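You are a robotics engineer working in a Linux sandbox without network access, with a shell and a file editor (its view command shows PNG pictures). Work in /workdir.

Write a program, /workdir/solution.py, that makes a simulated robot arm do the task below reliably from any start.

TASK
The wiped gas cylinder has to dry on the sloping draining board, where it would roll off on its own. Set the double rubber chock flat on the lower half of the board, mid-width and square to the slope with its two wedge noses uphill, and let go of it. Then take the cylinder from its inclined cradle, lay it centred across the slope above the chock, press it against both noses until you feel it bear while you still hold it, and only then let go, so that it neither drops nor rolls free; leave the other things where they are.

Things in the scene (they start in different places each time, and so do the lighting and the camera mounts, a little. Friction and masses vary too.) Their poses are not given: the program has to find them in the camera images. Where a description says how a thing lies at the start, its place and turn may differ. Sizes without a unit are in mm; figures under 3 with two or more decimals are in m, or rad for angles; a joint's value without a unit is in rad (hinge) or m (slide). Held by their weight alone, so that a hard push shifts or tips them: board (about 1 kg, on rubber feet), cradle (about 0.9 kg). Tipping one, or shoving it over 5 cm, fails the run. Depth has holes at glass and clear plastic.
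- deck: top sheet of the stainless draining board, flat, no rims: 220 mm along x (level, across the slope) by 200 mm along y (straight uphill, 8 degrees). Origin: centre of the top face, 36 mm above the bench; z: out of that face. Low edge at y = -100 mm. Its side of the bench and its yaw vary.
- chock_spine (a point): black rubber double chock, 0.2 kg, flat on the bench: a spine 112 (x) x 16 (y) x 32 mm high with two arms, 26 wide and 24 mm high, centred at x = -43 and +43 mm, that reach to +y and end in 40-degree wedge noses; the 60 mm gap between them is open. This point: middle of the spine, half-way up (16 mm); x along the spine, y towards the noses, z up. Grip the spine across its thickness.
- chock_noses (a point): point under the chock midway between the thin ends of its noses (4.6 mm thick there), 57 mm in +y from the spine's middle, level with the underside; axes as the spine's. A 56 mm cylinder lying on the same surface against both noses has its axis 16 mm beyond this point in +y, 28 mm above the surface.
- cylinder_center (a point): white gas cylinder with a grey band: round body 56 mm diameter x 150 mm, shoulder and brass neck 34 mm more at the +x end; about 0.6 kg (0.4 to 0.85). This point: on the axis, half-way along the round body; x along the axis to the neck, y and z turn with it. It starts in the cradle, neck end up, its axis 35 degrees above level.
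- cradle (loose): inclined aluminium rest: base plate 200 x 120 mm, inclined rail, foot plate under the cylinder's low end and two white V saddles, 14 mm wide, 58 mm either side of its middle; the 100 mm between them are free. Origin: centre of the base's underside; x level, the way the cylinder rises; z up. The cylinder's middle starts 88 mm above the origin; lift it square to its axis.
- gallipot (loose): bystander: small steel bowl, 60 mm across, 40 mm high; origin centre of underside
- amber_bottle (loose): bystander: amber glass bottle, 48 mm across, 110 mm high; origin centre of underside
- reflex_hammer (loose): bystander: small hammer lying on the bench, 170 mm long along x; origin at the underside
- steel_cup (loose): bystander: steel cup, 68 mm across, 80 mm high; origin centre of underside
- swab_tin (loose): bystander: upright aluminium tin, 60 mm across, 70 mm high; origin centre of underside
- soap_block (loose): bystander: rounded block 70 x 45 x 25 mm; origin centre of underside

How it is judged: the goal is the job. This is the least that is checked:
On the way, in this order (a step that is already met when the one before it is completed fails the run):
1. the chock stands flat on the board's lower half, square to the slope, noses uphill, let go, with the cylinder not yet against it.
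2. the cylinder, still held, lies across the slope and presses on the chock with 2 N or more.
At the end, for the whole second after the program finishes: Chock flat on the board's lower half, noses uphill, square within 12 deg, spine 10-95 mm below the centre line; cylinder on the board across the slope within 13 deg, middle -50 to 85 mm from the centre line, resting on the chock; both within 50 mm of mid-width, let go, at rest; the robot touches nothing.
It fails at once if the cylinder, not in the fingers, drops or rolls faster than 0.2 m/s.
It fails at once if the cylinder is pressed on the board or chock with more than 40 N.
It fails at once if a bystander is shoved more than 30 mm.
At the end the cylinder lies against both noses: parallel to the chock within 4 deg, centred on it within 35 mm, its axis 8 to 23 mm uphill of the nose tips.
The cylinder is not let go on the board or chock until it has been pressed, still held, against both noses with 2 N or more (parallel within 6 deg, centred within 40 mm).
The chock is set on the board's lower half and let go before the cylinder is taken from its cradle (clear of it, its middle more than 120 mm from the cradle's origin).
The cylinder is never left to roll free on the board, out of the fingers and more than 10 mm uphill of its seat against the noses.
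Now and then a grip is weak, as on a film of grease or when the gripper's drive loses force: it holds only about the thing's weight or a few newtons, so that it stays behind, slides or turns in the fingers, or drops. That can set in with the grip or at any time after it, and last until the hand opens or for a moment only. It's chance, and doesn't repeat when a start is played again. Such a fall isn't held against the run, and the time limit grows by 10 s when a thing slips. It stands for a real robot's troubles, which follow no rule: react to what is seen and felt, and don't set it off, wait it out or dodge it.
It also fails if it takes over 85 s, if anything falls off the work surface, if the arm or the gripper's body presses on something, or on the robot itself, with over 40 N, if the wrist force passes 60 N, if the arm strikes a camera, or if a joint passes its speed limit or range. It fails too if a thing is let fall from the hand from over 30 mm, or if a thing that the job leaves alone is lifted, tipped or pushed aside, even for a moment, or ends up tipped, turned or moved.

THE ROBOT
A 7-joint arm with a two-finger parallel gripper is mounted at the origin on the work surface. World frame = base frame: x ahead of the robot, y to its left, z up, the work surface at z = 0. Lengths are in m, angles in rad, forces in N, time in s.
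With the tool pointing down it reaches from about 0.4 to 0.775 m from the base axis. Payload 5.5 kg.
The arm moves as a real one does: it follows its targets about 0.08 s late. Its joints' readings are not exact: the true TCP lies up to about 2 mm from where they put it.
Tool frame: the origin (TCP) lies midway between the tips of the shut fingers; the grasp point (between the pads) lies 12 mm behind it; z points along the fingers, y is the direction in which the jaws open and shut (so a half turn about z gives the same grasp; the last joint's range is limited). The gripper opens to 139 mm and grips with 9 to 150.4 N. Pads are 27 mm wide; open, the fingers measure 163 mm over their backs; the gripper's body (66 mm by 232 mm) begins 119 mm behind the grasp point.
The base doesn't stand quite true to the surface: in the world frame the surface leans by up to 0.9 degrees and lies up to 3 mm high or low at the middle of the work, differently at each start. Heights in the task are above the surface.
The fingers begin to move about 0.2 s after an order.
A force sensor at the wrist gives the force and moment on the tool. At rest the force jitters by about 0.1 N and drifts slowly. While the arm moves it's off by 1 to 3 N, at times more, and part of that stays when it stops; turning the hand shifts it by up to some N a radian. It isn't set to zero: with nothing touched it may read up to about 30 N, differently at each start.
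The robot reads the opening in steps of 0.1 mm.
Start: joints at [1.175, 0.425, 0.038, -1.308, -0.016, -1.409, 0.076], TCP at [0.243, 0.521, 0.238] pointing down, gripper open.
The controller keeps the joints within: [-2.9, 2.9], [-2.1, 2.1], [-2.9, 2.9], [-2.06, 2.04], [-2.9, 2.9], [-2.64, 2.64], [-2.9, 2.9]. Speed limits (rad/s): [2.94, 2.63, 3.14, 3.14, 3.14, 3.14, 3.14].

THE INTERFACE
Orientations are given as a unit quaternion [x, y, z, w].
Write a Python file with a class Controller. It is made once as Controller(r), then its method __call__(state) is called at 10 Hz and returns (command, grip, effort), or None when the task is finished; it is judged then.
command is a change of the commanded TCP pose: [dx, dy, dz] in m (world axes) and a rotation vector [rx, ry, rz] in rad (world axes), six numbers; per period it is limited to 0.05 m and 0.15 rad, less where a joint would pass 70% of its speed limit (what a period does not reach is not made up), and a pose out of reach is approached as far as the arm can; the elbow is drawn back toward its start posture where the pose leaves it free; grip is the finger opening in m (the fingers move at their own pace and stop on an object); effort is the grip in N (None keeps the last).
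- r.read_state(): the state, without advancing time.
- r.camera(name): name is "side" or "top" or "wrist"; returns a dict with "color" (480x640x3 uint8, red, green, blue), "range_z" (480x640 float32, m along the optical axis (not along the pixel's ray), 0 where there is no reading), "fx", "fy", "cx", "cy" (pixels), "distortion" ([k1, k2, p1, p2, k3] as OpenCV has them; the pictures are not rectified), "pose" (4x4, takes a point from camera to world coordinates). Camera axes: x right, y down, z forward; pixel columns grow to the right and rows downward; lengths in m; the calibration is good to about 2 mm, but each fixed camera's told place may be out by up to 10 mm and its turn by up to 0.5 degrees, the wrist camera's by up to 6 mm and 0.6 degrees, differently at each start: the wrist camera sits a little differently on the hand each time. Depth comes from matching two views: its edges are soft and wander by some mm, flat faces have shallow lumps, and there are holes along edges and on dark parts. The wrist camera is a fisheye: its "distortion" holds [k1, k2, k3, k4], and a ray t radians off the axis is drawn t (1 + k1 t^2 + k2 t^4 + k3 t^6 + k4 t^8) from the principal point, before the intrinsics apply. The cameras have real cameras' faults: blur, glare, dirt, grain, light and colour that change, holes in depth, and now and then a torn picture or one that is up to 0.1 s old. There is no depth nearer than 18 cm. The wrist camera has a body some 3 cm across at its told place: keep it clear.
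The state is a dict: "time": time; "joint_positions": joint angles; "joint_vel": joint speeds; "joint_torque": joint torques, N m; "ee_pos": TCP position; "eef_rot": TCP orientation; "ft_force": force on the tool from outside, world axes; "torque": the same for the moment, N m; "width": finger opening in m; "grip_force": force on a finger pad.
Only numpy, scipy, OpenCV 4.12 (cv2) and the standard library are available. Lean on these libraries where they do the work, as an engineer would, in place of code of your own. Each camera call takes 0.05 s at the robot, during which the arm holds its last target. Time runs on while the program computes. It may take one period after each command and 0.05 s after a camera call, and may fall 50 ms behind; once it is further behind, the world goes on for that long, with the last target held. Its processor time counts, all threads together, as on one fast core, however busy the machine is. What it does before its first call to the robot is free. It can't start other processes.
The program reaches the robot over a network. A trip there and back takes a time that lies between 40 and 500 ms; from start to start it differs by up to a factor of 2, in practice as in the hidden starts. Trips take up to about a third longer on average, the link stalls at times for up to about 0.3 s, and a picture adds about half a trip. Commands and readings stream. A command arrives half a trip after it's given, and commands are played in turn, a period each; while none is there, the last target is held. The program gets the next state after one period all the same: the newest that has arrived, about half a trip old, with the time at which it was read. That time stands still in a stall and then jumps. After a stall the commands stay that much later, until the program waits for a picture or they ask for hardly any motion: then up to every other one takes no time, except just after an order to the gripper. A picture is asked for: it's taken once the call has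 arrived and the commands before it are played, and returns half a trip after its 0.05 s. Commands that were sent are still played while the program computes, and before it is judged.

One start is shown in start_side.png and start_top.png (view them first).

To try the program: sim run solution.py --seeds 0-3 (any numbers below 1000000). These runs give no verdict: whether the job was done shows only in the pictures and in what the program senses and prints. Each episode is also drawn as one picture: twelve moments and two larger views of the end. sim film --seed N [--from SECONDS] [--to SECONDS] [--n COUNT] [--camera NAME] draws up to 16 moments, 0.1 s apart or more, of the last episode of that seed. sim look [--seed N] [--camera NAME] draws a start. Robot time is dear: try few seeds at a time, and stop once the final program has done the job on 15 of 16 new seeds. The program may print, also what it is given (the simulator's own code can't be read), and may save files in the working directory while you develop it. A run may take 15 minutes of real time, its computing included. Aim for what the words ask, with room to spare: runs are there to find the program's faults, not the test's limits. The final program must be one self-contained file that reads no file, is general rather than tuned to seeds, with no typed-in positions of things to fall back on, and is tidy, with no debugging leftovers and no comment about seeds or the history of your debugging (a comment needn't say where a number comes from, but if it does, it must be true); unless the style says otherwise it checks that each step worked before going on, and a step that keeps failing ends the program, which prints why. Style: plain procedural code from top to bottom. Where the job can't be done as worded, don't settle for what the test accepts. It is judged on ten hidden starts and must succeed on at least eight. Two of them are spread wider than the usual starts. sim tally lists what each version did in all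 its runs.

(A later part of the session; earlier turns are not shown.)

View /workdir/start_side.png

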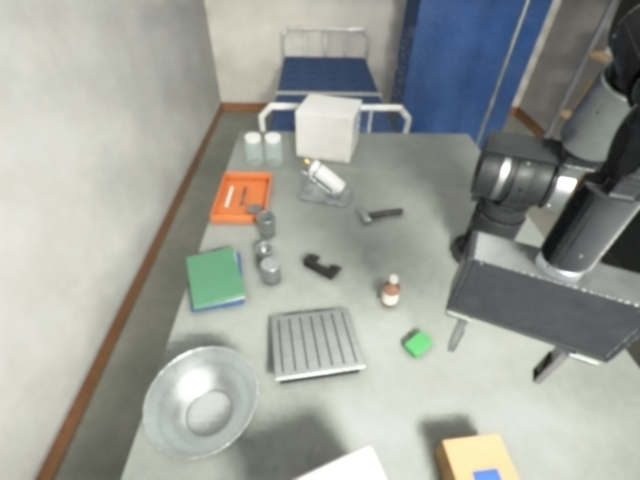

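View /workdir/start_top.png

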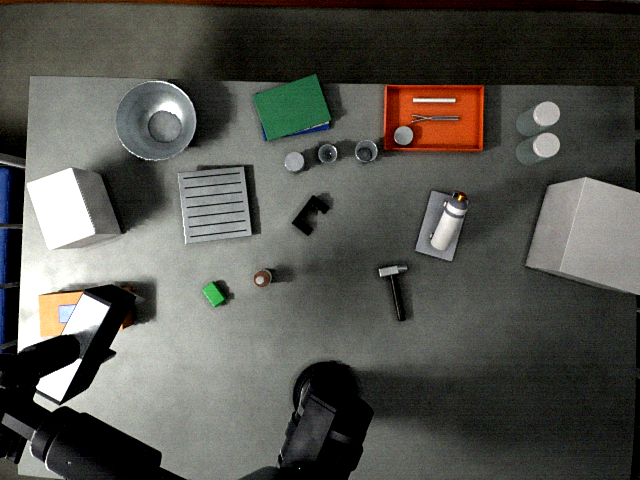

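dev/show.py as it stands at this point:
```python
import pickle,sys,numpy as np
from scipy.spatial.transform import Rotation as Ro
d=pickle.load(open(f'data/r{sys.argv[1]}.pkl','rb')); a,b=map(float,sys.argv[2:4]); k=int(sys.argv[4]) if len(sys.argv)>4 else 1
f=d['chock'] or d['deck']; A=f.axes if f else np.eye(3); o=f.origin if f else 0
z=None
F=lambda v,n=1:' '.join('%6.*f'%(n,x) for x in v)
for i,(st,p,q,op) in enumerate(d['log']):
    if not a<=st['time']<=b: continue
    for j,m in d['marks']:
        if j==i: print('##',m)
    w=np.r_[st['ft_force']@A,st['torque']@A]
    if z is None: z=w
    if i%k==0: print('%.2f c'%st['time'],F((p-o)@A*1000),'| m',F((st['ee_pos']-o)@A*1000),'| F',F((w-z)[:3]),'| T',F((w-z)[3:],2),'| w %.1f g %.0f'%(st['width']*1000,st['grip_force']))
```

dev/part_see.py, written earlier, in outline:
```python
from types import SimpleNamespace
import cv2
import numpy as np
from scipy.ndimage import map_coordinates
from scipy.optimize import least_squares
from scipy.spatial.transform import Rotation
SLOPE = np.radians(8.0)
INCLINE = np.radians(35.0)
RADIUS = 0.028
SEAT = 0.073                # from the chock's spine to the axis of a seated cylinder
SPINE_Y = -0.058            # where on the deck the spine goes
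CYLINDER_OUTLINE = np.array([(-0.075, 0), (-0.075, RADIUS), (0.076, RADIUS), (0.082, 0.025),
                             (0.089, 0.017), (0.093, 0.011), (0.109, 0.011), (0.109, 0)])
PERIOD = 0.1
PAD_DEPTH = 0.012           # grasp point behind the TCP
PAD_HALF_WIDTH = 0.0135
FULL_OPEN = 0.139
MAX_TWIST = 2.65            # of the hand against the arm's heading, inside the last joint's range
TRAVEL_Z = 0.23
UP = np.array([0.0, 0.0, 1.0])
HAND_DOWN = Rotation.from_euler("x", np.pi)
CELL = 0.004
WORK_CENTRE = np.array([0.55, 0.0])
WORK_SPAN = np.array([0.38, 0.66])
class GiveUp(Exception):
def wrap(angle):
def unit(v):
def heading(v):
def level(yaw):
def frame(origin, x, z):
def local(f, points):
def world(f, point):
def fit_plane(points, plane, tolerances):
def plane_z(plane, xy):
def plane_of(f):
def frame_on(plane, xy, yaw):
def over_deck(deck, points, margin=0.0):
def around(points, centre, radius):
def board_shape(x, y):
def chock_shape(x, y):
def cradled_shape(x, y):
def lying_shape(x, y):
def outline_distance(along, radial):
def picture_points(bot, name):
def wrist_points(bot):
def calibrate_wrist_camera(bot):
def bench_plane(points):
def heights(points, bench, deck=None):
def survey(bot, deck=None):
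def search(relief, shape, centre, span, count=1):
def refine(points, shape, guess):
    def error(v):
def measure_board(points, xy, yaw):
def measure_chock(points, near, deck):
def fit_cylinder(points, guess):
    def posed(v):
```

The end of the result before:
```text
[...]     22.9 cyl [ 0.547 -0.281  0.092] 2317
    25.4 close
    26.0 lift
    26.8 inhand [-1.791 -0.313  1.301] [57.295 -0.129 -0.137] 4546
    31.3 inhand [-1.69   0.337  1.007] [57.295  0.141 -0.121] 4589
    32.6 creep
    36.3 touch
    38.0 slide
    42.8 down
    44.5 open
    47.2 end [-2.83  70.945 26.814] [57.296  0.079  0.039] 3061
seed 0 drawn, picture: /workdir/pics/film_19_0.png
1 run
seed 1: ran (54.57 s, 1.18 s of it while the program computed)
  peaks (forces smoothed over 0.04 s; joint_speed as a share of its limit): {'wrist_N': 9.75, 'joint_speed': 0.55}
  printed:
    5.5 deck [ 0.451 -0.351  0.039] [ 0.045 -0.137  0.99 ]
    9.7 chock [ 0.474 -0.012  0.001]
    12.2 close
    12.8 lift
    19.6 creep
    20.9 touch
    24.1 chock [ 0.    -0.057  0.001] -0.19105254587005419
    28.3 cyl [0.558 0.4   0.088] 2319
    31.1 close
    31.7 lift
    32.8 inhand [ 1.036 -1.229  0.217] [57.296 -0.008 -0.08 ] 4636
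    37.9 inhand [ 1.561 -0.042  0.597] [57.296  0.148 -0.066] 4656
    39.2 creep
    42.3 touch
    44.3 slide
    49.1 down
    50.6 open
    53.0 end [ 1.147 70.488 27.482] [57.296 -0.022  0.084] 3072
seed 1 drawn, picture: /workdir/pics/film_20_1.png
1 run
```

```bash
cd /workdir; python3 dev/show.py 0 24.8 27.2; python3 dev/show.py 0 32.3 33.2;python3 dev/show.py 0 35.8 45.5 ;  python3 dev/show.py 1 41.5 51.5
```

View /workdir/pics/film_20_1.png

```text
24.88 c  172.3 -484.4  130.1 | m  160.5 -488.6  151.3 | F    0.0    0.0    0.0 | T   0.00   0.00   0.00 | w 90.0 g 0
24.98 c  175.3 -483.0  124.5 | m  166.3 -486.1  140.7 | F   -0.5   -1.7   -0.1 | T  -0.00  -0.01  -0.01 | w 90.0 g 0
25.08 c  176.5 -482.6  122.5 | m  171.1 -484.0  131.8 | F    0.5   -0.7   -1.5 | T   0.01  -0.02  -0.01 | w 90.0 g 0
25.18 c  176.5 -482.6  122.5 | m  174.3 -482.7  125.8 | F   -0.0   -1.4   -0.2 | T  -0.00  -0.00  -0.01 | w 90.0 g 0
25.28 c  176.5 -482.6  122.5 | m  176.1 -481.9  122.4 | F    0.3   -1.0   -0.3 | T   0.01   0.00   0.00 | w 90.0 g 0
## 25.4 close
25.38 c  176.5 -482.6  122.5 | m  176.5 -482.0  122.2 | F   -0.5   -0.8    0.0 | T   0.01   0.01  -0.01 | w 90.0 g 0
25.48 c  176.5 -482.6  122.5 | m  176.7 -481.8  122.2 | F   -0.1   -0.8   -0.0 | T   0.00   0.00  -0.01 | w 90.0 g 0
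25.57 c  176.5 -482.6  122.5 | m  176.8 -481.5  122.4 | F   -0.1   -0.8    0.2 | T   0.02   0.00   0.00 | w 90.0 g 0
25.68 c  176.5 -482.6  122.5 | m  176.9 -481.6  122.7 | F   -0.5   -0.8    0.1 | T   0.01  -0.01  -0.01 | w 85.3 g 0
25.78 c  176.5 -482.6  122.5 | m  177.0 -482.0  122.8 | F    2.2   -1.9    0.8 | T  -2.68  -2.98  -2.12 | w 60.6 g 13
25.88 c  176.5 -482.6  122.5 | m  177.1 -482.5  122.9 | F    1.3   -0.9   -0.1 | T  -0.09  -0.35  -0.08 | w 55.1 g 90
## 26.0 lift
25.98 c  175.1 -483.2  125.0 | m  177.1 -482.5  122.9 | F    1.1   -1.0    0.9 | T  -0.05  -0.47  -0.09 | w 55.1 g 90
26.08 c  171.6 -484.7  131.4 | m  177.1 -482.5  122.9 | F    2.5   -0.1   -0.1 | T   0.12  -0.62  -0.00 | w 55.1 g 90
26.18 c  167.0 -486.6  139.7 | m  175.4 -482.2  123.5 | F    1.3   -1.8   -8.0 | T  -0.48   0.51  -0.16 | w 55.1 g 90
26.28 c  162.5 -488.5  147.9 | m  171.9 -482.0  127.9 | F    1.5    0.3   -7.2 | T  -0.26   0.38  -0.03 | w 55.1 g 90
26.38 c  159.0 -490.0  154.3 | m  167.3 -484.4  136.2 | F    1.2   -3.0   -6.7 | T  -0.45   0.74  -0.08 | w 55.1 g 90
26.48 c  157.6 -490.6  156.8 | m  163.2 -487.9  146.1 | F   -0.1   -1.8   -5.6 | T  -0.64   0.91  -0.15 | w 55.1 g 90
26.58 c  157.6 -490.6  156.8 | m  159.9 -490.1  154.0 | F   -0.5   -2.5   -5.4 | T  -0.60   0.91  -0.13 | w 55.1 g 90
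26.68 c  157.6 -490.6  156.8 | m  158.2 -491.0  157.8 | F   -1.0   -1.8   -5.8 | T  -0.62   0.89  -0.14 | w 55.1 g 90
## 26.8 inhand [-1.791 -0.313  1.301] [57.295 -0.129 -0.137] 4546
26.78 c  157.6 -490.0  160.7 | m  157.7 -490.9  158.1 | F    0.2   -2.0   -6.7 | T  -0.59   0.83  -0.14 | w 55.1 g 90
26.92 c  157.5 -488.3  171.2 | m  157.5 -490.9  157.6 | F   -0.2   -1.8   -7.2 | T  -0.62   0.90  -0.13 | w 55.1 g 90
27.18 c  157.5 -485.9  186.3 | m  157.6 -490.5  157.0 | F   -0.1   -1.9   -6.9 | T  -0.62   0.90  -0.14 | w 55.1 g 90
32.32 c   -0.0   81.0   21.0 | m   -0.7   80.6   19.7 | F    0.0    0.0    0.0 | T   0.00   0.00   0.00 | w 55.1 g 90
32.42 c   -0.0   81.0   21.0 | m   -0.6   80.4   20.0 | F   -0.8   -0.2    0.3 | T  -0.08   0.06  -0.00 | w 55.1 g 90
32.52 c   -0.0   81.0   21.0 | m   -0.1   80.9   20.5 | F   -0.5   -0.0   -0.0 | T  -0.06   0.05  -0.01 | w 55.1 g 90
## 32.6 creep
32.62 c   -0.0   81.0   20.8 | m    0.3   81.3   20.9 | F   -0.4   -0.2    0.4 | T  -0.07   0.05  -0.00 | w 55.1 g 90
32.72 c   -0.0   81.0   20.6 | m    0.5   81.7   21.3 | F   -0.3   -0.0    0.5 | T  -0.06   0.06  -0.00 | w 55.1 g 90
32.82 c   -0.0   81.0   20.4 | m    0.7   81.9   21.7 | F   -0.4   -0.2    0.4 | T  -0.07   0.07  -0.00 | w 55.1 g 90
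32.91 c   -0.0   81.0   20.2 | m    0.7   82.0   21.9 | F   -0.6   -0.2    0.3 | T  -0.08   0.06  -0.00 | w 55.1 g 90
33.02 c   -0.0   81.0   20.0 | m    0.6   81.9   21.6 | F   -0.7   -0.2    0.3 | T  -0.06   0.07  -0.01 | w 55.1 g 90
33.12 c   -0.0   81.0   19.8 | m    0.4   81.6   20.9 | F   -0.4    0.3    0.2 | T  -0.06   0.07  -0.00 | w 55.1 g 90
35.82 c   -0.0   81.0   14.4 | m    0.1   81.4   15.1 | F    0.0    0.0    0.0 | T   0.00   0.00   0.00 | w 55.1 g 90
35.92 c   -0.0   81.0   14.2 | m    0.1   81.4   14.9 | F   -0.2   -0.0    0.4 | T   0.01  -0.00  -0.00 | w 55.1 g 90
36.02 c   -0.0   81.0   14.0 | m    0.1   81.4   14.7 | F   -0.0   -0.2    0.3 | T   0.01  -0.00  -0.00 | w 55.1 g 90
36.12 c   -0.0   81.0   13.8 | m    0.2   81.4   14.5 | F   -0.2   -0.1    1.2 | T   0.01  -0.01  -0.01 | w 55.1 g 90
36.22 c   -0.0   81.0   14.3 | m    0.2   81.4   14.4 | F   -1.0   -0.3    5.1 | T  -0.04   0.17   0.00 | w 55.1 g 90
## 36.3 touch
36.32 c   -0.0   81.0   14.3 | m    0.2   81.4   14.3 | F   -1.4   -0.3    7.8 | T  -0.09   0.34  -0.00 | w 55.1 g 90
36.42 c   -0.0   81.0   14.3 | m    0.3   81.4   14.4 | F   -0.3   -0.1    1.8 | T  -0.05  -0.03  -0.01 | w 55.1 g 90
36.52 c   -0.0   81.0   14.3 | m    0.3   81.5   14.4 | F    0.3   -0.2    0.8 | T  -0.02  -0.05  -0.01 | w 55.1 g 90
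36.62 c   -0.0   81.0   14.3 | m    0.3   81.5   14.5 | F   -0.1    0.1    0.8 | T  -0.00  -0.01   0.00 | w 55.1 g 90
36.72 c   -0.0   81.0   14.3 | m    0.3   81.6   14.4 | F   -0.2   -0.1    1.0 | T   0.00   0.00   0.01 | w 55.1 g 90
36.82 c   -0.0   81.0   14.3 | m    0.4   81.6   14.4 | F   -0.1   -0.1    1.0 | T  -0.00  -0.01  -0.00 | w 55.1 g 90
36.92 c   -0.0   81.0   14.3 | m    0.4   81.6   14.5 | F    0.0    0.1    0.7 | T  -0.01  -0.02   0.00 | w 55.1 g 90
37.02 c   -0.0   81.0   14.3 | m    0.5   81.6   14.5 | F    0.3    0.2    0.5 | T   0.03  -0.05   0.00 | w 55.1 g 90
37.12 c   -0.0   81.0   14.4 | m    0.3   81.5   14.5 | F    0.0    0.0    0.6 | T   0.02  -0.03   0.01 | w 55.1 g 90
37.22 c   -0.0   81.0   14.4 | m    0.3   81.5   14.5 | F    0.2   -0.0    0.8 | T   0.02  -0.03   0.01 | w 55.1 g 90
37.32 c   -0.0   81.0   14.4 | m    0.2   81.4   14.6 | F    0.1   -0.1    0.4 | T   0.01  -0.02   0.00 | w 55.1 g 90
37.42 c   -0.0   81.0   14.4 | m    0.2   81.4   14.6 | F    0.0    0.0    0.3 | T   0.01  -0.00   0.00 | w 55.1 g 90
37.52 c   -0.0   81.0   14.4 | m    0.1   81.4   14.6 | F    0.1   -0.1    0.3 | T   0.00  -0.01  -0.00 | w 55.1 g 90
37.62 c   -0.0   81.0   14.4 | m    0.1   81.4   14.6 | F    0.1   -0.1    0.2 | T   0.01  -0.01  -0.00 | w 55.1 g 90
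37.72 c   -0.0   81.0   14.4 | m    0.1   81.4   14.6 | F    0.1   -0.1    0.3 | T   0.00  -0.01   0.00 | w 55.1 g 90
37.82 c   -0.0   81.0   14.4 | m    0.1   81.4   14.6 | F    0.1   -0.1    0.3 | T   0.01  -0.01   0.01 | w 55.1 g 90
37.91 c   -0.0   81.0   14.4 | m    0.1   81.4   14.6 | F    0.1   -0.2    0.3 | T   0.01  -0.01   0.01 | w 55.1 g 90
## 38.0 slide
38.02 c   -0.0   80.7   14.4 | m    0.2   81.4   14.6 | F    0.1   -0.1    0.2 | T   0.00  -0.00  -0.00 | w 55.1 g 90
38.12 c   -0.0   80.4   14.4 | m    0.2   81.4   14.6 | F    0.0   -0.1    0.3 | T   0.02  -0.01   0.00 | w 55.1 g 90
38.21 c   -0.0   80.1   14.4 | m    0.2   81.3   14.6 | F    0.2   -0.1    0.4 | T  -0.00   0.00  -0.01 | w 55.1 g 90
38.32 c   -0.0   79.8   14.4 | m    0.3   81.1   14.7 | F    0.2    0.1    0.4 | T   0.01  -0.01   0.00 | w 55.1 g 90
38.42 c   -0.0   79.5   14.4 | m    0.3   81.0   14.7 | F    0.4    0.0    0.6 | T   0.05  -0.05  -0.00 | w 55.1 g 90
38.52 c   -0.0   79.2   14.4 | m    0.1   80.4   14.5 | F    0.1    0.0    1.1 | T   0.05  -0.07   0.01 | w 55.1 g 90
38.62 c   -0.0   78.9   14.4 | m   -0.1   80.0   14.4 | F    0.0    0.9    5.0 | T   0.27  -0.14   0.01 | w 55.1 g 90
38.72 c   -0.0   78.6   14.4 | m   -0.1   79.9   14.3 | F   -1.2    1.8   11.1 | T   0.50   0.23  -0.00 | w 55.1 g 90
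38.82 c   -0.0   78.3   14.4 | m   -0.1   79.7   14.4 | F   -0.3    2.0    8.2 | T   0.48  -0.01   0.01 | w 55.1 g 90
38.91 c   -0.0   78.0   14.4 | m   -0.1   79.3   14.4 | F    0.4    1.1    6.6 | T   0.38  -0.17   0.01 | w 55.1 g 90
39.02 c   -0.0   77.7   14.4 | m   -0.2   78.9   14.4 | F    0.4    1.3    5.6 | T   0.33  -0.17   0.01 | w 55.1 g 90
39.12 c   -0.0   77.4   14.4 | m   -0.3   78.5   14.4 | F   -0.1    1.3    4.9 | T   0.30  -0.09   0.01 | w 55.1 g 90
39.22 c   -0.0   77.1   14.4 | m   -0.2   78.1   14.4 | F   -0.6    1.1    4.0 | T   0.23  -0.07   0.01 | w 55.1 g 90
39.32 c   -0.0   76.8   14.4 | m   -0.1   77.7   14.4 | F   -0.2    0.7    3.1 | T   0.17  -0.07   0.01 | w 55.1 g 90
39.42 c   -0.0   76.5   14.4 | m   -0.1   77.4   14.4 | F   -0.2    0.5    2.5 | T   0.14  -0.09   0.01 | w 55.1 g 90
39.52 c   -0.0   76.2   14.4 | m   -0.0   77.0   14.4 | F   -0.3    0.5    1.8 | T   0.10  -0.09   0.01 | w 55.1 g 90
39.62 c   -0.0   75.9   14.4 | m   -0.0   76.8   14.5 | F    0.3    0.8    1.5 | T   0.09  -0.07   0.02 | w 55.1 g 90
39.72 c   -0.0   75.6   14.4 | m    0.0   76.5   14.5 | F    0.2    0.4    1.1 | T   0.07  -0.06   0.01 | w 55.1 g 90
39.82 c   -0.0   75.3   14.4 | m    0.0   76.2   14.5 | F   -0.2    0.2    1.0 | T   0.06  -0.05   0.01 | w 55.1 g 90
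39.91 c   -0.0   75.0   14.4 | m    0.1   76.0   14.5 | F    0.1    0.4    0.9 | T   0.06  -0.04   0.01 | w 55.1 g 90
40.01 c   -0.0   74.7   14.4 | m    0.1   75.7   14.5 | F   -0.1    0.4    0.5 | T   0.05  -0.04   0.00 | w 55.1 g 90
40.12 c   -0.0   74.4   14.4 | m    0.1   75.4   14.6 | F   -0.1    0.2    0.4 | T   0.04  -0.03   0.01 | w 55.1 g 90
40.22 c   -0.0   74.1   14.4 | m    0.1   75.1   14.6 | F   -0.1    0.4    0.5 | T   0.04  -0.03   0.00 | w 55.1 g 90
40.31 c   -0.0   73.8   14.4 | m    0.1   74.8   14.6 | F   -0.0    0.4    0.2 | T   0.04  -0.02   0.01 | w 55.1 g 90
40.42 c   -0.0   73.5   14.4 | m    0.1   74.5   14.6 | F   -0.0    0.3    0.4 | T   0.04  -0.02   0.01 | w 55.1 g 90
40.52 c   -0.0   73.2   14.4 | m    0.1   74.2   14.6 | F    0.1    0.3    0.5 | T   0.03  -0.02   0.00 | w 55.1 g 90
40.62 c   -0.0   72.9   14.4 | m    0.1   73.9   14.6 | F   -0.0    0.5    0.3 | T   0.04  -0.02   0.00 | w 55.1 g 90
40.72 c   -0.0   72.6   14.4 | m    0.1   73.6   14.6 | F    0.0    0.2    0.6 | T   0.04  -0.02   0.00 | w 55.1 g 90
40.82 c   -0.0   72.3   14.4 | m    0.1   73.3   14.6 | F   -0.0    0.5    0.5 | T   0.04  -0.02   0.00 | w 55.1 g 90
40.92 c   -0.0   72.0   14.4 | m    0.1   73.0   14.6 | F    0.0    0.5    0.4 | T   0.04  -0.02   0.01 | w 55.1 g 90
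41.02 c   -0.0   71.7   14.4 | m    0.1   72.7   14.6 | F   -0.1    0.3    0.5 | T   0.04  -0.02   0.01 | w 55.1 g 90
41.11 c   -0.0   71.4   14.4 | m    0.1   72.5   14.6 | F   -0.2    0.3    0.6 | T   0.04  -0.02   0.01 | w 55.1 g 90
41.21 c   -0.0   71.1   14.4 | m    0.1   72.2   14.6 | F   -0.2    0.3    0.5 | T   0.03  -0.02   0.00 | w 55.1 g 90
41.32 c   -0.0   70.8   14.4 | m    0.1   71.8   14.6 | F    0.1    0.5    0.4 | T   0.04  -0.03   0.00 | w 55.1 g 90
41.42 c   -0.0   70.5   14.4 | m    0.2   71.7   14.6 | F    0.1    1.1    0.4 | T   0.28  -0.01   0.04 | w 55.1 g 90
41.51 c   -0.0   70.2   14.4 | m    0.2   71.5   14.6 | F    0.1    1.3    0.4 | T   0.29  -0.07   0.05 | w 55.1 g 90
41.62 c   -0.0   69.9   14.4 | m    0.2   71.1   14.7 | F    0.4    1.3    0.6 | T   0.33  -0.11   0.06 | w 55.1 g 90
41.72 c   -0.0   69.6   14.4 | m    0.3   70.8   14.7 | F    0.4    1.7    0.8 | T   0.43  -0.11   0.02 | w 55.1 g 90
41.82 c   -0.0   69.3   14.4 | m    0.2   70.5   14.7 | F    0.0    1.6    1.0 | T   0.45  -0.09   0.01 | w 55.1 g 90
41.92 c   -0.0   69.0   14.4 | m    0.2   70.2   14.7 | F    0.2    1.7    1.6 | T   0.50  -0.09   0.01 | w 55.1 g 90
42.02 c   -0.0   69.0   14.4 | m    0.2   69.9   14.7 | F    0.2    2.2    1.5 | T   0.54  -0.05   0.01 | w 55.1 g 90
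42.12 c   -0.0   69.0   14.4 | m    0.2   69.6   14.7 | F    0.1    2.1    1.8 | T   0.57  -0.05   0.02 | w 55.1 g 90
42.22 c   -0.0   69.0   14.4 | m    0.2   69.4   14.7 | F    0.1    2.2    1.7 | T   0.54  -0.03   0.00 | w 55.1 g 90
42.32 c   -0.0   69.0   14.4 | m    0.2   69.4   14.7 | F   -0.0    1.8    1.3 | T   0.50   0.02   0.00 | w 55.1 g 90
42.42 c   -0.0   69.0   14.4 | m    0.2   69.3   14.7 | F   -0.3    1.7    1.2 | T   0.48   0.05   0.00 | w 55.1 g 90
42.51 c   -0.0   69.0   14.4 | m    0.2   69.3   14.7 | F   -0.3    1.6    1.1 | T   0.45   0.08   0.01 | w 55.1 g 90
42.62 c   -0.0   69.0   14.4 | m    0.3   69.2   14.7 | F   -0.4    1.7    1.1 | T   0.43   0.10  -0.01 | w 55.1 g 90
42.72 c   -0.0   69.0   14.4 | m    0.3   69.2   14.7 | F   -0.4    1.5    0.9 | T   0.40   0.12   0.00 | w 55.1 g 90
## 42.8 down
42.82 c   -0.0   69.0   14.3 | m    0.3   69.1   14.7 | F   -0.2    1.6    0.5 | T   0.38   0.11  -0.00 | w 55.1 g 90
42.92 c   -0.0   69.0   14.3 | m    0.4   69.1   14.7 | F   -0.4    1.3    0.6 | T   0.37   0.12  -0.00 | w 55.1 g 90
43.02 c   -0.0   69.0   14.2 | m    0.4   69.1   14.7 | F   -0.4    1.5    0.6 | T   0.39   0.12   0.00 | w 55.1 g 90
43.12 c   -0.0   69.0   14.1 | m    0.4   69.0   14.7 | F   -0.4    1.4    0.6 | T   0.37   0.12   0.01 | w 55.1 g 90
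43.22 c   -0.0   69.0   14.1 | m    0.4   69.0   14.8 | F    0.3    1.0    0.5 | T   0.26  -0.04  -0.00 | w 55.1 g 90
43.32 c   -0.0   69.0   14.0 | m    0.3   69.0   14.8 | F    0.4    0.5    0.5 | T   0.12  -0.09  -0.00 | w 55.1 g 90
43.42 c   -0.0   69.0   13.9 | m    0.3   69.1   14.7 | F    0.1    0.2   -0.1 | T   0.02  -0.01   0.00 | w 55.1 g 90
43.52 c   -0.0   69.0   13.8 | m    0.3   69.3   14.6 | F    0.1    0.3    0.3 | T   0.01  -0.02  -0.01 | w 55.1 g 90
43.61 c   -0.0   69.0   13.8 | m    0.2   69.3   14.5 | F   -0.9    0.8    8.0 | T   0.16   0.20  -0.03 | w 55.1 g 90
43.71 c   -0.0   69.0   13.8 | m    0.2   69.3   14.5 | F   -1.1    0.6   10.0 | T   0.07   0.28  -0.04 | w 55.1 g 90
43.82 c   -0.0   69.0   13.8 | m    0.2   69.3   14.4 | F   -1.9    1.0   15.6 | T   0.11   0.48  -0.05 | w 55.1 g 90
43.88 c   -0.0   69.0   13.8 | m    0.2   69.3   14.4 | F   -2.0    0.9   16.0 | T   0.14   0.49  -0.04 | w 55.1 g 90
44.02 c   -0.0   69.0   13.8 | m    0.2   69.3   14.4 | F   -2.0    0.8   15.7 | T   0.13   0.47  -0.04 | w 55.1 g 90
44.12 c   -0.0   69.0   13.8 | m    0.2   69.3   14.4 | F   -1.9    0.9   15.5 | T   0.13   0.47  -0.04 | w 55.1 g 90
44.22 c   -0.0   69.0   13.8 | m    0.2   69.3   14.4 | F   -1.8    0.9   15.2 | T   0.14   0.45  -0.04 | w 55.1 g 90
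44.32 c   -0.0   69.0   13.8 | m    0.2   69.3   14.4 | F   -1.8    0.9   15.0 | T   0.14   0.43  -0.04 | w 55.1 g 90
44.42 c   -0.0   69.0   13.8 | m    0.2   69.3   14.4 | F   -1.8    0.9   14.8 | T   0.14   0.41  -0.04 | w 55.1 g 90
## 44.5 open
44.52 c   -0.0   69.0   13.8 | m    0.2   69.3   14.4 | F   -1.6    1.0   14.5 | T   0.15   0.40  -0.04 | w 55.1 g 90
44.62 c   -0.0   69.0   13.8 | m    0.2   69.3   14.4 | F   -1.6    1.0   14.3 | T   0.14   0.38  -0.04 | w 55.1 g 90
44.72 c   -0.0   69.0   13.8 | m    0.2   69.3   14.4 | F   -1.6    1.0   14.1 | T   0.15   0.37  -0.04 | w 55.1 g 90
44.81 c   -0.0   69.0   13.8 | m    0.2   69.3   14.4 | F   -1.6    1.0   13.9 | T   0.15   0.36  -0.05 | w 55.1 g 90
44.92 c   -0.0   69.0   13.8 | m    0.3   69.4   14.3 | F   -0.1    1.4    6.7 | T   0.28   0.02   0.00 | w 68.0 g 0
45.02 c   -0.0   69.0   13.8 | m    0.2   69.3   14.0 | F    0.2    1.1    7.2 | T   0.29   0.01  -0.01 | w 74.1 g 0
45.12 c   -0.0   69.0   13.8 | m    0.2   69.3   13.9 | F    0.1    1.1    7.0 | T   0.30   0.01   0.01 | w 74.9 g 0
45.22 c   -0.0   69.0   18.1 | m    0.2   69.3   13.8 | F    0.0    1.1    7.1 | T   0.30   0.01  -0.00 | w 75.0 g 0
45.31 c    0.0   69.0   29.4 | m    0.2   69.3   13.8 | F   -0.2    1.0    6.9 | T   0.28   0.02  -0.01 | w 75.0 g 0
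45.42 c    0.1   69.0   45.4 | m    0.3   69.5   14.1 | F    0.5    1.3    6.0 | T   0.33  -0.04  -0.00 | w 75.0 g 0
41.58 c   -0.0   81.0   16.0 | m   -0.0   81.0   16.5 | F    0.0    0.0    0.0 | T   0.00   0.00   0.00 | w 55.1 g 90
41.67 c   -0.0   81.0   15.8 | m   -0.0   81.0   16.3 | F    0.1    0.2   -0.3 | T   0.00  -0.00  -0.01 | w 55.1 g 90
41.77 c   -0.0   81.0   15.6 | m   -0.0   81.0   16.1 | F    0.1    0.2   -0.1 | T   0.01  -0.00   0.00 | w 55.1 g 90
41.88 c   -0.0   81.0   15.4 | m    0.0   81.0   15.9 | F    0.2   -0.2   -0.0 | T   0.01  -0.00  -0.00 | w 55.1 g 90
41.98 c   -0.0   81.0   15.2 | m    0.0   81.0   15.7 | F    0.1    0.1   -0.0 | T   0.00  -0.01  -0.01 | w 55.1 g 90
42.08 c   -0.0   81.0   15.0 | m    0.0   81.0   15.6 | F   -0.1    0.1    0.3 | T   0.01  -0.00  -0.00 | w 55.1 g 90
42.17 c   -0.0   81.0   15.5 | m    0.0   81.0   15.5 | F   -0.2    1.5    6.3 | T   0.46   0.07  -0.00 | w 55.1 g 90
## 42.3 touch
42.27 c   -0.0   81.0   15.5 | m    0.0   81.0   15.5 | F   -0.5    3.0   12.0 | T   0.89   0.18  -0.01 | w 55.1 g 90
42.38 c   -0.0   81.0   15.5 | m    0.0   80.9   15.5 | F   -0.3    0.9    4.5 | T   0.28   0.09  -0.00 | w 55.1 g 90
42.48 c   -0.0   81.0   15.5 | m    0.0   80.9   15.5 | F   -0.0    0.9    4.9 | T   0.26   0.06   0.00 | w 55.1 g 90
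42.58 c   -0.0   81.0   15.5 | m    0.0   80.9   15.5 | F   -0.2    1.1    5.7 | T   0.35   0.09   0.01 | w 55.1 g 90
42.67 c   -0.0   81.0   15.5 | m    0.0   80.9   15.5 | F   -0.1    0.8    5.0 | T   0.21   0.04   0.00 | w 55.1 g 90
42.77 c   -0.0   81.0   15.5 | m    0.0   80.9   15.5 | F    0.1    0.4    4.6 | T   0.11  -0.00   0.00 | w 55.1 g 90
42.88 c   -0.0   81.0   15.5 | m    0.0   80.9   15.5 | F    0.2    0.0    4.4 | T   0.01  -0.06   0.00 | w 55.1 g 90
42.98 c   -0.0   81.0   15.5 | m    0.0   80.9   15.5 | F    0.5   -0.3    4.1 | T  -0.11  -0.11   0.00 | w 55.1 g 90
43.08 c   -0.0   81.0   15.6 | m    0.0   80.9   15.5 | F    0.4   -0.2    4.4 | T  -0.07  -0.08   0.00 | w 55.1 g 90
43.17 c   -0.0   81.0   15.7 | m    0.0   80.9   15.5 | F    0.4   -0.3    4.0 | T  -0.14  -0.10   0.00 | w 55.1 g 90
43.27 c   -0.0   81.0   15.8 | m    0.0   80.9   15.5 | F    0.2   -0.6    2.8 | T  -0.18  -0.08   0.00 | w 55.1 g 90
43.38 c   -0.0   81.0   15.9 | m    0.0   80.9   15.5 | F    0.0   -0.4    1.7 | T  -0.12  -0.01  -0.01 | w 55.1 g 90
43.48 c   -0.0   81.0   15.9 | m    0.1   81.0   15.5 | F   -0.1    0.1    0.5 | T  -0.02   0.03  -0.00 | w 55.1 g 90
43.58 c   -0.0   81.0   15.9 | m    0.2   81.0   15.6 | F    0.1    0.0   -0.2 | T   0.01   0.00  -0.01 | w 55.1 g 90
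43.67 c   -0.0   81.0   15.9 | m    0.2   80.9   15.7 | F    0.0   -0.0   -0.1 | T   0.01  -0.00  -0.01 | w 55.1 g 90
43.77 c   -0.0   81.0   15.9 | m    0.2   80.9   15.8 | F    0.1    0.0   -0.2 | T   0.00  -0.00  -0.00 | w 55.1 g 90
43.88 c   -0.0   81.0   15.9 | m    0.2   80.8   15.8 | F    0.1   -0.1   -0.2 | T   0.01   0.00  -0.01 | w 55.1 g 90
43.98 c   -0.0   81.0   15.9 | m    0.1   80.9   15.9 | F    0.1   -0.1   -0.2 | T   0.02   0.01  -0.01 | w 55.1 g 90
44.08 c   -0.0   81.0   15.9 | m    0.1   80.9   15.9 | F    0.1   -0.1   -0.1 | T   0.01  -0.00  -0.00 | w 55.1 g 90
44.17 c   -0.0   81.0   15.9 | m    0.1   80.9   15.9 | F    0.1    0.0   -0.2 | T  -0.00  -0.00  -0.01 | w 55.1 g 90
## 44.3 slide
44.27 c   -0.0   80.7   15.9 | m    0.1   80.9   15.9 | F   -0.1    0.0   -0.2 | T   0.00  -0.00  -0.01 | w 55.1 g 90
44.38 c   -0.0   80.4   15.9 | m    0.0   81.0   15.9 | F    0.1   -0.0   -0.3 | T   0.01  -0.00  -0.00 | w 55.1 g 90
44.48 c   -0.0   80.1   15.9 | m   -0.0   81.0   15.9 | F    0.2    0.0   -0.3 | T   0.01  -0.00  -0.01 | w 55.1 g 90
44.58 c   -0.0   79.8   15.9 | m   -0.3   80.9   15.9 | F    0.3   -0.3   -0.4 | T   0.00  -0.00  -0.01 | w 55.1 g 90
44.67 c   -0.0   79.5   15.9 | m   -0.4   80.7   16.0 | F   -0.1   -0.1   -0.9 | T   0.02   0.03  -0.01 | w 55.1 g 90
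44.77 c   -0.0   79.2   15.9 | m   -0.1   80.1   16.5 | F    0.3   -0.2   -0.8 | T   0.00   0.00  -0.01 | w 55.1 g 90
44.88 c   -0.0   78.9   15.9 | m    0.1   79.6   16.7 | F    0.2   -0.4   -0.3 | T  -0.00  -0.01  -0.01 | w 55.1 g 90
44.98 c   -0.0   78.6   15.9 | m    0.0   79.3   16.4 | F    0.1   -0.4   -0.6 | T  -0.00  -0.00  -0.01 | w 55.1 g 90
45.08 c   -0.0   78.3   15.9 | m   -0.0   79.1   16.1 | F   -0.1   -0.0   -0.4 | T   0.01   0.00  -0.01 | w 55.1 g 90
45.17 c   -0.0   78.0   15.9 | m   -0.0   78.8   15.9 | F    0.0    0.1   -0.2 | T   0.00   0.00  -0.01 | w 55.1 g 90
45.27 c   -0.0   77.7   15.9 | m   -0.0   78.5   15.9 | F    0.2    0.2   -0.1 | T   0.01  -0.00  -0.01 | w 55.1 g 90
45.38 c   -0.0   77.4   15.9 | m   -0.0   78.1   15.9 | F    0.1   -0.0   -0.2 | T   0.00   0.00  -0.01 | w 55.1 g 90
45.48 c   -0.0   77.1   15.9 | m    0.0   77.8   15.9 | F    0.2    0.1    0.0 | T   0.01   0.00  -0.01 | w 55.1 g 90
45.58 c   -0.0   76.8   15.9 | m   -0.0   77.5   15.9 | F    0.2   -0.2   -0.2 | T   0.00   0.00  -0.00 | w 55.1 g 90
45.67 c   -0.0   76.5   15.9 | m   -0.0   77.2   15.9 | F    0.0   -0.2   -0.4 | T   0.00  -0.00  -0.00 | w 55.1 g 90
45.77 c   -0.0   76.2   15.9 | m   -0.0   76.9   15.9 | F    0.1   -0.1   -0.3 | T   0.01  -0.00  -0.01 | w 55.1 g 90
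45.88 c   -0.0   75.9   15.9 | m   -0.0   76.6   15.9 | F   -0.1   -0.2   -0.3 | T   0.01  -0.01  -0.00 | w 55.1 g 90
45.98 c   -0.0   75.6   15.9 | m   -0.0   76.3   15.9 | F    0.2   -0.2   -0.3 | T   0.00   0.01  -0.00 | w 55.1 g 90
46.08 c   -0.0   75.3   15.9 | m   -0.0   76.0   15.9 | F    0.0    0.1   -0.5 | T   0.00   0.01  -0.00 | w 55.1 g 90
46.17 c   -0.0   75.0   15.9 | m   -0.0   75.7   15.9 | F   -0.1   -0.0   -0.6 | T   0.00  -0.00  -0.01 | w 55.1 g 90
46.27 c   -0.0   74.7   15.9 | m   -0.0   75.4   15.9 | F   -0.1   -0.1   -0.3 | T   0.01  -0.00  -0.01 | w 55.1 g 90
46.38 c   -0.0   74.4   15.9 | m   -0.0   75.1   15.9 | F   -0.1    0.1   -0.5 | T  -0.00   0.00  -0.00 | w 55.1 g 90
46.48 c   -0.0   74.1   15.9 | m   -0.0   74.8   15.9 | F    0.0    0.2   -0.0 | T   0.01  -0.00  -0.01 | w 55.1 g 90
46.58 c   -0.0   73.8   15.9 | m   -0.0   74.5   15.9 | F   -0.2   -0.2   -0.3 | T   0.00  -0.00  -0.01 | w 55.1 g 90
46.67 c   -0.0   73.5   15.9 | m   -0.0   74.2   15.9 | F   -0.1    0.0   -0.4 | T   0.00   0.00  -0.01 | w 55.1 g 90
46.77 c   -0.0   73.2   15.9 | m   -0.0   73.9   15.9 | F   -0.0   -0.2   -0.2 | T   0.00  -0.00  -0.01 | w 55.1 g 90
46.88 c   -0.0   72.9   15.9 | m   -0.0   73.6   15.9 | F    0.1    0.1   -0.2 | T   0.00  -0.00  -0.01 | w 55.1 g 90
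46.98 c   -0.0   72.6   15.9 | m   -0.0   73.3   15.9 | F   -0.0    0.1   -0.1 | T   0.00  -0.00  -0.00 | w 55.1 g 90
47.08 c   -0.0   72.3   15.9 | m    0.0   73.0   15.9 | F    0.2    0.3   -0.3 | T   0.00   0.01  -0.00 | w 55.1 g 90
47.17 c   -0.0   72.0   15.9 | m   -0.0   72.7   15.9 | F   -0.0    0.1   -0.5 | T   0.01   0.00  -0.01 | w 55.1 g 90
47.27 c   -0.0   71.7   15.9 | m   -0.0   72.4   15.9 | F    0.1    0.2   -0.1 | T   0.01   0.00  -0.01 | w 55.1 g 90
47.38 c   -0.0   71.4   15.9 | m   -0.0   72.1   15.9 | F    0.1   -0.1   -0.1 | T  -0.00  -0.00  -0.00 | w 55.1 g 90
47.48 c   -0.0   71.1   15.9 | m   -0.0   71.9   15.9 | F   -0.0    0.5    0.0 | T   0.19   0.01   0.03 | w 55.1 g 90
47.58 c   -0.0   70.8   15.9 | m   -0.0   71.8   15.9 | F   -0.3    1.7    1.2 | T   0.52   0.06   0.04 | w 55.1 g 90
47.67 c   -0.0   70.5   15.9 | m    0.0   71.7   15.9 | F   -0.3    2.8    1.9 | T   0.78   0.06  -0.01 | w 55.1 g 90
47.77 c   -0.0   70.2   15.9 | m    0.0   71.2   15.9 | F    0.2    2.3    0.7 | T   0.48  -0.05   0.01 | w 55.1 g 90
47.88 c   -0.0   69.9   15.9 | m    0.0   70.8   15.9 | F    0.1    2.6    1.6 | T   0.66   0.03  -0.00 | w 55.1 g 90
47.98 c   -0.0   69.6   15.9 | m    0.0   70.4   15.9 | F    0.4    2.0    0.9 | T   0.54  -0.02  -0.00 | w 55.1 g 90
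48.08 c   -0.0   69.3   15.9 | m    0.0   70.0   15.9 | F    0.4    1.5    0.8 | T   0.50  -0.03   0.00 | w 55.1 g 90
48.17 c   -0.0   69.0   15.9 | m    0.0   69.7   15.9 | F    0.5    2.0    0.6 | T   0.54  -0.03   0.00 | w 55.1 g 90
48.27 c   -0.0   69.0   15.9 | m    0.0   69.4   15.9 | F    0.2    1.7    0.6 | T   0.48  -0.02  -0.00 | w 55.1 g 90
48.38 c   -0.0   69.0   15.9 | m   -0.0   69.1   15.9 | F    0.2    1.7    0.3 | T   0.45  -0.03   0.01 | w 55.1 g 90
48.48 c   -0.0   69.0   15.9 | m   -0.0   69.0   15.9 | F    0.3    2.1    1.7 | T   0.55  -0.03   0.01 | w 55.1 g 90
48.58 c   -0.0   69.0   15.9 | m   -0.0   69.0   15.9 | F    0.3    2.2    1.8 | T   0.60   0.01  -0.00 | w 55.1 g 90
48.67 c   -0.0   69.0   15.9 | m   -0.0   69.0   15.9 | F   -0.1    2.5    1.9 | T   0.67   0.07  -0.03 | w 55.1 g 90
48.77 c   -0.0   69.0   15.9 | m   -0.0   69.0   15.9 | F   -0.1    2.6    2.1 | T   0.72   0.10  -0.04 | w 55.1 g 90
48.88 c   -0.0   69.0   15.9 | m   -0.0   69.0   15.9 | F   -0.0    2.5    2.1 | T   0.68   0.08  -0.04 | w 55.1 g 90
48.98 c   -0.0   69.0   15.9 | m   -0.0   69.0   15.9 | F   -0.2    2.9    2.5 | T   0.76   0.12  -0.04 | w 55.1 g 90
## 49.1 down
49.08 c   -0.0   69.0   15.8 | m    0.0   69.0   15.9 | F   -0.4    3.1    2.6 | T   0.83   0.18  -0.05 | w 55.1 g 90
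49.17 c   -0.0   69.0   15.8 | m   -0.0   69.0   15.9 | F   -0.5    3.4    2.9 | T   0.90   0.23  -0.06 | w 55.1 g 90
49.27 c   -0.0   69.0   15.7 | m    0.0   69.0   15.9 | F   -0.8    3.5    3.1 | T   0.96   0.27  -0.07 | w 55.1 g 90
49.38 c   -0.0   69.0   15.6 | m    0.0   69.0   15.9 | F   -0.8    3.7    3.3 | T   1.00   0.31  -0.05 | w 55.1 g 90
49.48 c   -0.0   69.0   15.6 | m    0.0   69.0   15.9 | F   -1.0    3.9    3.3 | T   1.05   0.35  -0.04 | w 55.1 g 90
49.58 c   -0.0   69.0   15.5 | m    0.0   69.0   15.8 | F   -0.2    3.1    4.7 | T   0.81   0.13  -0.04 | w 55.1 g 90
49.67 c   -0.0   69.0   15.4 | m   -0.0   69.0   15.8 | F    0.4    2.3    5.7 | T   0.58  -0.06  -0.03 | w 55.1 g 90
49.77 c   -0.0   69.0   15.4 | m   -0.0   69.0   15.8 | F    0.5    2.8    8.3 | T   0.71  -0.04  -0.03 | w 55.1 g 90
49.88 c   -0.0   69.0   15.4 | m   -0.0   69.0   15.7 | F    0.0    3.7   11.3 | T   0.92   0.02  -0.02 | w 55.1 g 90
49.98 c   -0.0   69.0   15.4 | m   -0.0   69.0   15.7 | F   -0.0    4.3   13.1 | T   0.99   0.06  -0.03 | w 55.1 g 90
50.08 c   -0.0   69.0   15.4 | m   -0.0   69.0   15.7 | F   -0.1    4.2   13.2 | T   1.01   0.09  -0.01 | w 55.1 g 90
50.17 c   -0.0   69.0   15.4 | m   -0.0   69.0   15.7 | F   -0.2    4.6   13.3 | T   1.11   0.10  -0.03 | w 55.1 g 90
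50.27 c   -0.0   69.0   15.4 | m    0.0   69.0   15.7 | F   -0.3    4.8   13.5 | T   1.16   0.14  -0.03 | w 55.1 g 90
50.38 c   -0.0   69.0   15.4 | m    0.0   69.0   15.7 | F   -0.4    4.9   13.7 | T   1.20   0.16  -0.03 | w 55.1 g 90
50.48 c   -0.0   69.0   15.4 | m   -0.0   69.0   15.6 | F   -0.0    4.6   14.0 | T   1.11   0.07  -0.03 | w 55.1 g 90
## 50.6 open
50.58 c   -0.0   69.0   15.4 | m   -0.0   69.0   15.6 | F   -0.3    4.8   14.3 | T   1.15   0.09  -0.04 | w 55.1 g 90
50.67 c   -0.0   69.0   15.4 | m   -0.0   69.0   15.6 | F   -0.2    5.0   14.3 | T   1.19   0.11  -0.03 | w 55.1 g 90
50.77 c   -0.0   69.0   15.4 | m   -0.0   69.0   15.6 | F   -0.3    5.0   14.4 | T   1.23   0.14  -0.02 | w 55.1 g 90
50.88 c   -0.0   69.0   15.4 | m    0.0   69.0   15.6 | F    0.4    1.5    7.4 | T   0.33   0.01   0.00 | w 57.2 g 0
50.98 c   -0.0   69.0   15.4 | m   -0.0   68.6   15.5 | F    0.1    1.2    7.3 | T   0.29  -0.00   0.00 | w 72.1 g 0
51.08 c   -0.0   69.0   15.4 | m   -0.1   68.7   15.5 | F    0.2    1.1    7.2 | T   0.29  -0.01   0.00 | w 74.6 g 0
51.17 c   -0.0   69.0   15.4 | m   -0.2   68.7   15.4 | F    0.2    1.1    7.3 | T   0.28  -0.00  -0.01 | w 75.0 g 0
51.27 c   -0.0   69.0   19.7 | m   -0.1   68.8   15.4 | F    0.2    1.4    6.9 | T   0.29  -0.02  -0.00 | w 75.0 g 0
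51.38 c    0.0   69.0   31.0 | m   -0.1   68.8   15.4 | F    0.1    1.2    7.1 | T   0.29  -0.01   0.00 | w 75.0 g 0
51.48 c    0.0   69.0   47.1 | m   -0.3   69.3   16.3 | F    0.2    1.0    6.3 | T   0.27  -0.00  -0.01 | w 75.0 g 0
```

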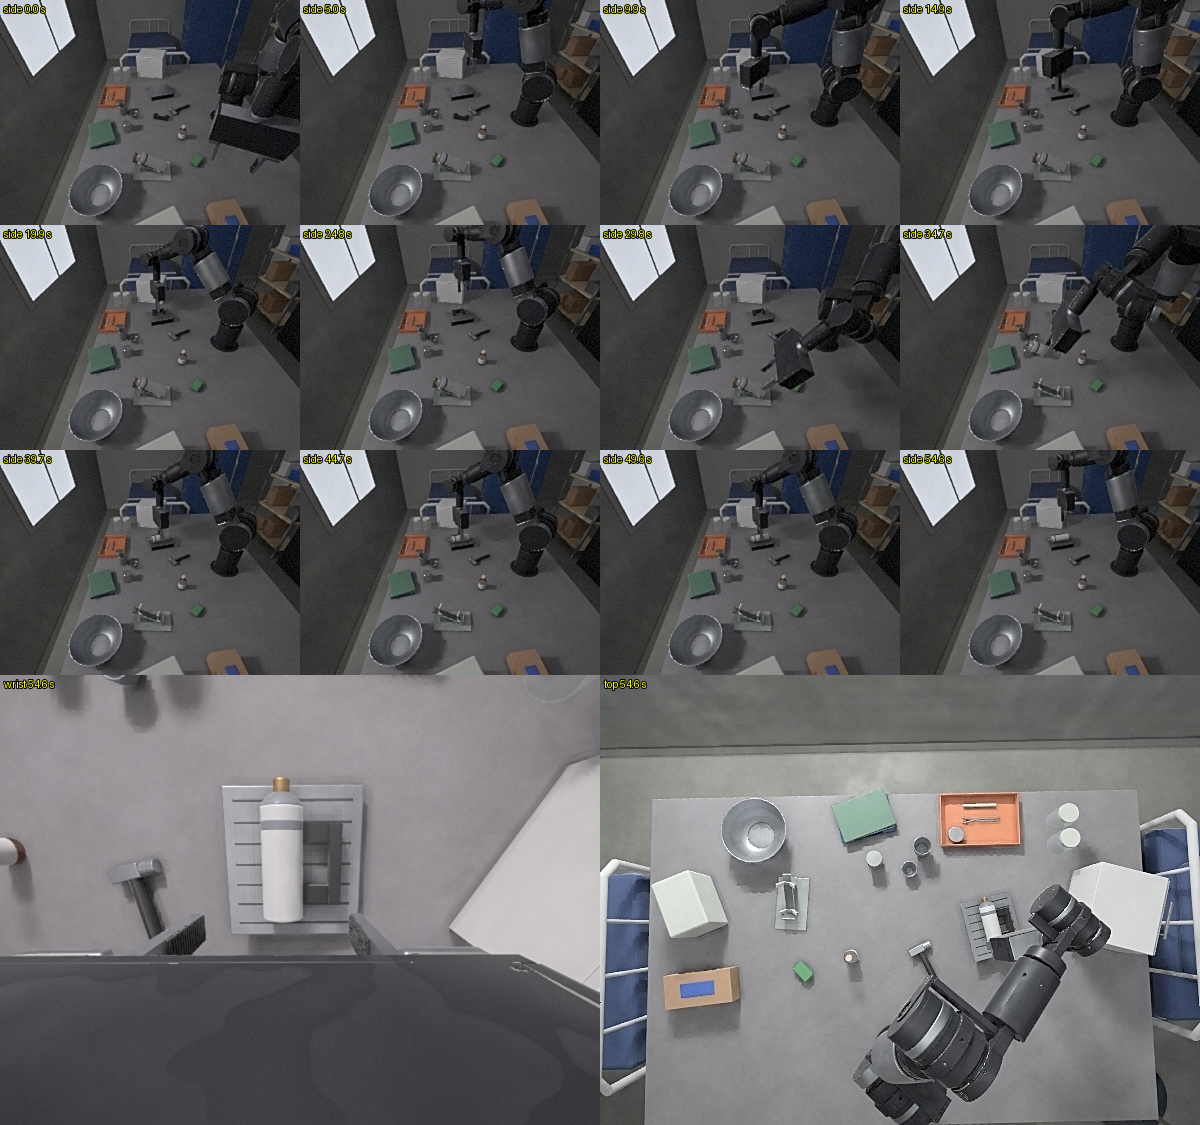

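```bash
cd /workdir; cat > dev/t5.py <<'E'
from part_see import *
import pickle
np.set_printoptions(precision=3,suppress=True,linewidth=200)
class R:
    def camera(s,n): s.k+=1; return s.d[('top','top2')[s.k%2]]
r=R(); r.k=0; bot=SimpleNamespace(r=r,rays={})
def clear(rel,f):
    rel=rel[(rel[:,0]>0.33)&(rel[:,1]<0.8)&(rel[:,2]<0.3)]
    q=local(f,rel); d=np.linalg.norm(np.maximum(np.c_[abs(q[:,0])-0.033,abs(q[:,1])-0.116,0.131-q[:,2]],0),axis=1)
    k=np.argsort(d)[8]; return '%.3f'%d[k],rel[k]
for i in range(12):
    r.d=pickle.load(open(f'data/s{i}.pkl','rb'))
    rel=survey(bot)
    _,xy,yaw=search(rel,board_shape,WORK_CENTRE,WORK_SPAN)[0]
    deck=frame(np.r_[xy,0.036],level(yaw),UP-np.tan(SLOPE)*level(yaw+np.pi/2))
    r2=rel.copy(); r2[over_deck(deck,r2,0.015),2]=0
    c=search(r2,chock_shape,WORK_CENTRE,WORK_SPAN,2)
    _,xy,yaw=c[0]
    print(i,'%.2f %.2f'%(c[0][0],c[1][0]),*clear(rel,frame(np.r_[xy,0.009],level(yaw),UP)),*clear(rel,frame(world(deck,[0,-.058,.009]),deck.x,deck.z)), rel[(rel[:,1]<-0.55)&(rel[:,0]>0.3),2].max())
E
python3 dev/t5.py
```

```text
0 0.07 0.29 0.085 [0.359 0.095 0.106] 0.101 [0.368 0.103 0.105] 0.22970753321660914
1 0.07 0.24 0.104 [0.435 0.017 0.036] 0.061 [ 0.426 -0.6    0.207] 0.22960232064547537
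2 0.12 0.27 0.085 [ 0.634 -0.254  0.116] 0.129 [0.473 0.153 0.043] 0.23001803728262848
3 0.09 0.25 0.063 [0.559 0.203 0.148] 0.121 [ 0.738 -0.58   0.127] 0.22962908392550577
4 0.09 0.26 0.075 [0.712 0.11  0.073] 0.109 [0.374 0.162 0.12 ] 0.23235567705186347
5 0.12 0.27 0.061 [0.363 0.152 0.113] 0.078 [ 0.438 -0.616  0.195] 0.22958775297323733
6 0.11 0.30 0.081 [0.41  0.139 0.106] 0.077 [0.41  0.142 0.106] 0.23006125876996816
7 0.07 0.29 0.084 [0.348 0.157 0.109] 0.072 [ 0.448 -0.624  0.221] 0.22883749275255671
8 0.12 0.30 0.102 [0.699 0.099 0.074] 0.095 [0.38  0.118 0.107] 0.22983844453177185
9 0.09 0.30 0.065 [0.725 0.043 0.075] 0.128 [ 0.507 -0.131  0.056] 0.22937683869127157
10 0.09 0.27 0.088 [0.421 0.154 0.11 ] 0.129 [0.649 0.265 0.051] 0.23015081902055198
11 0.07 0.31 0.106 [ 0.487 -0.016  0.034] 0.126 [0.519 0.202 0.041] 0.23106642767303828
```

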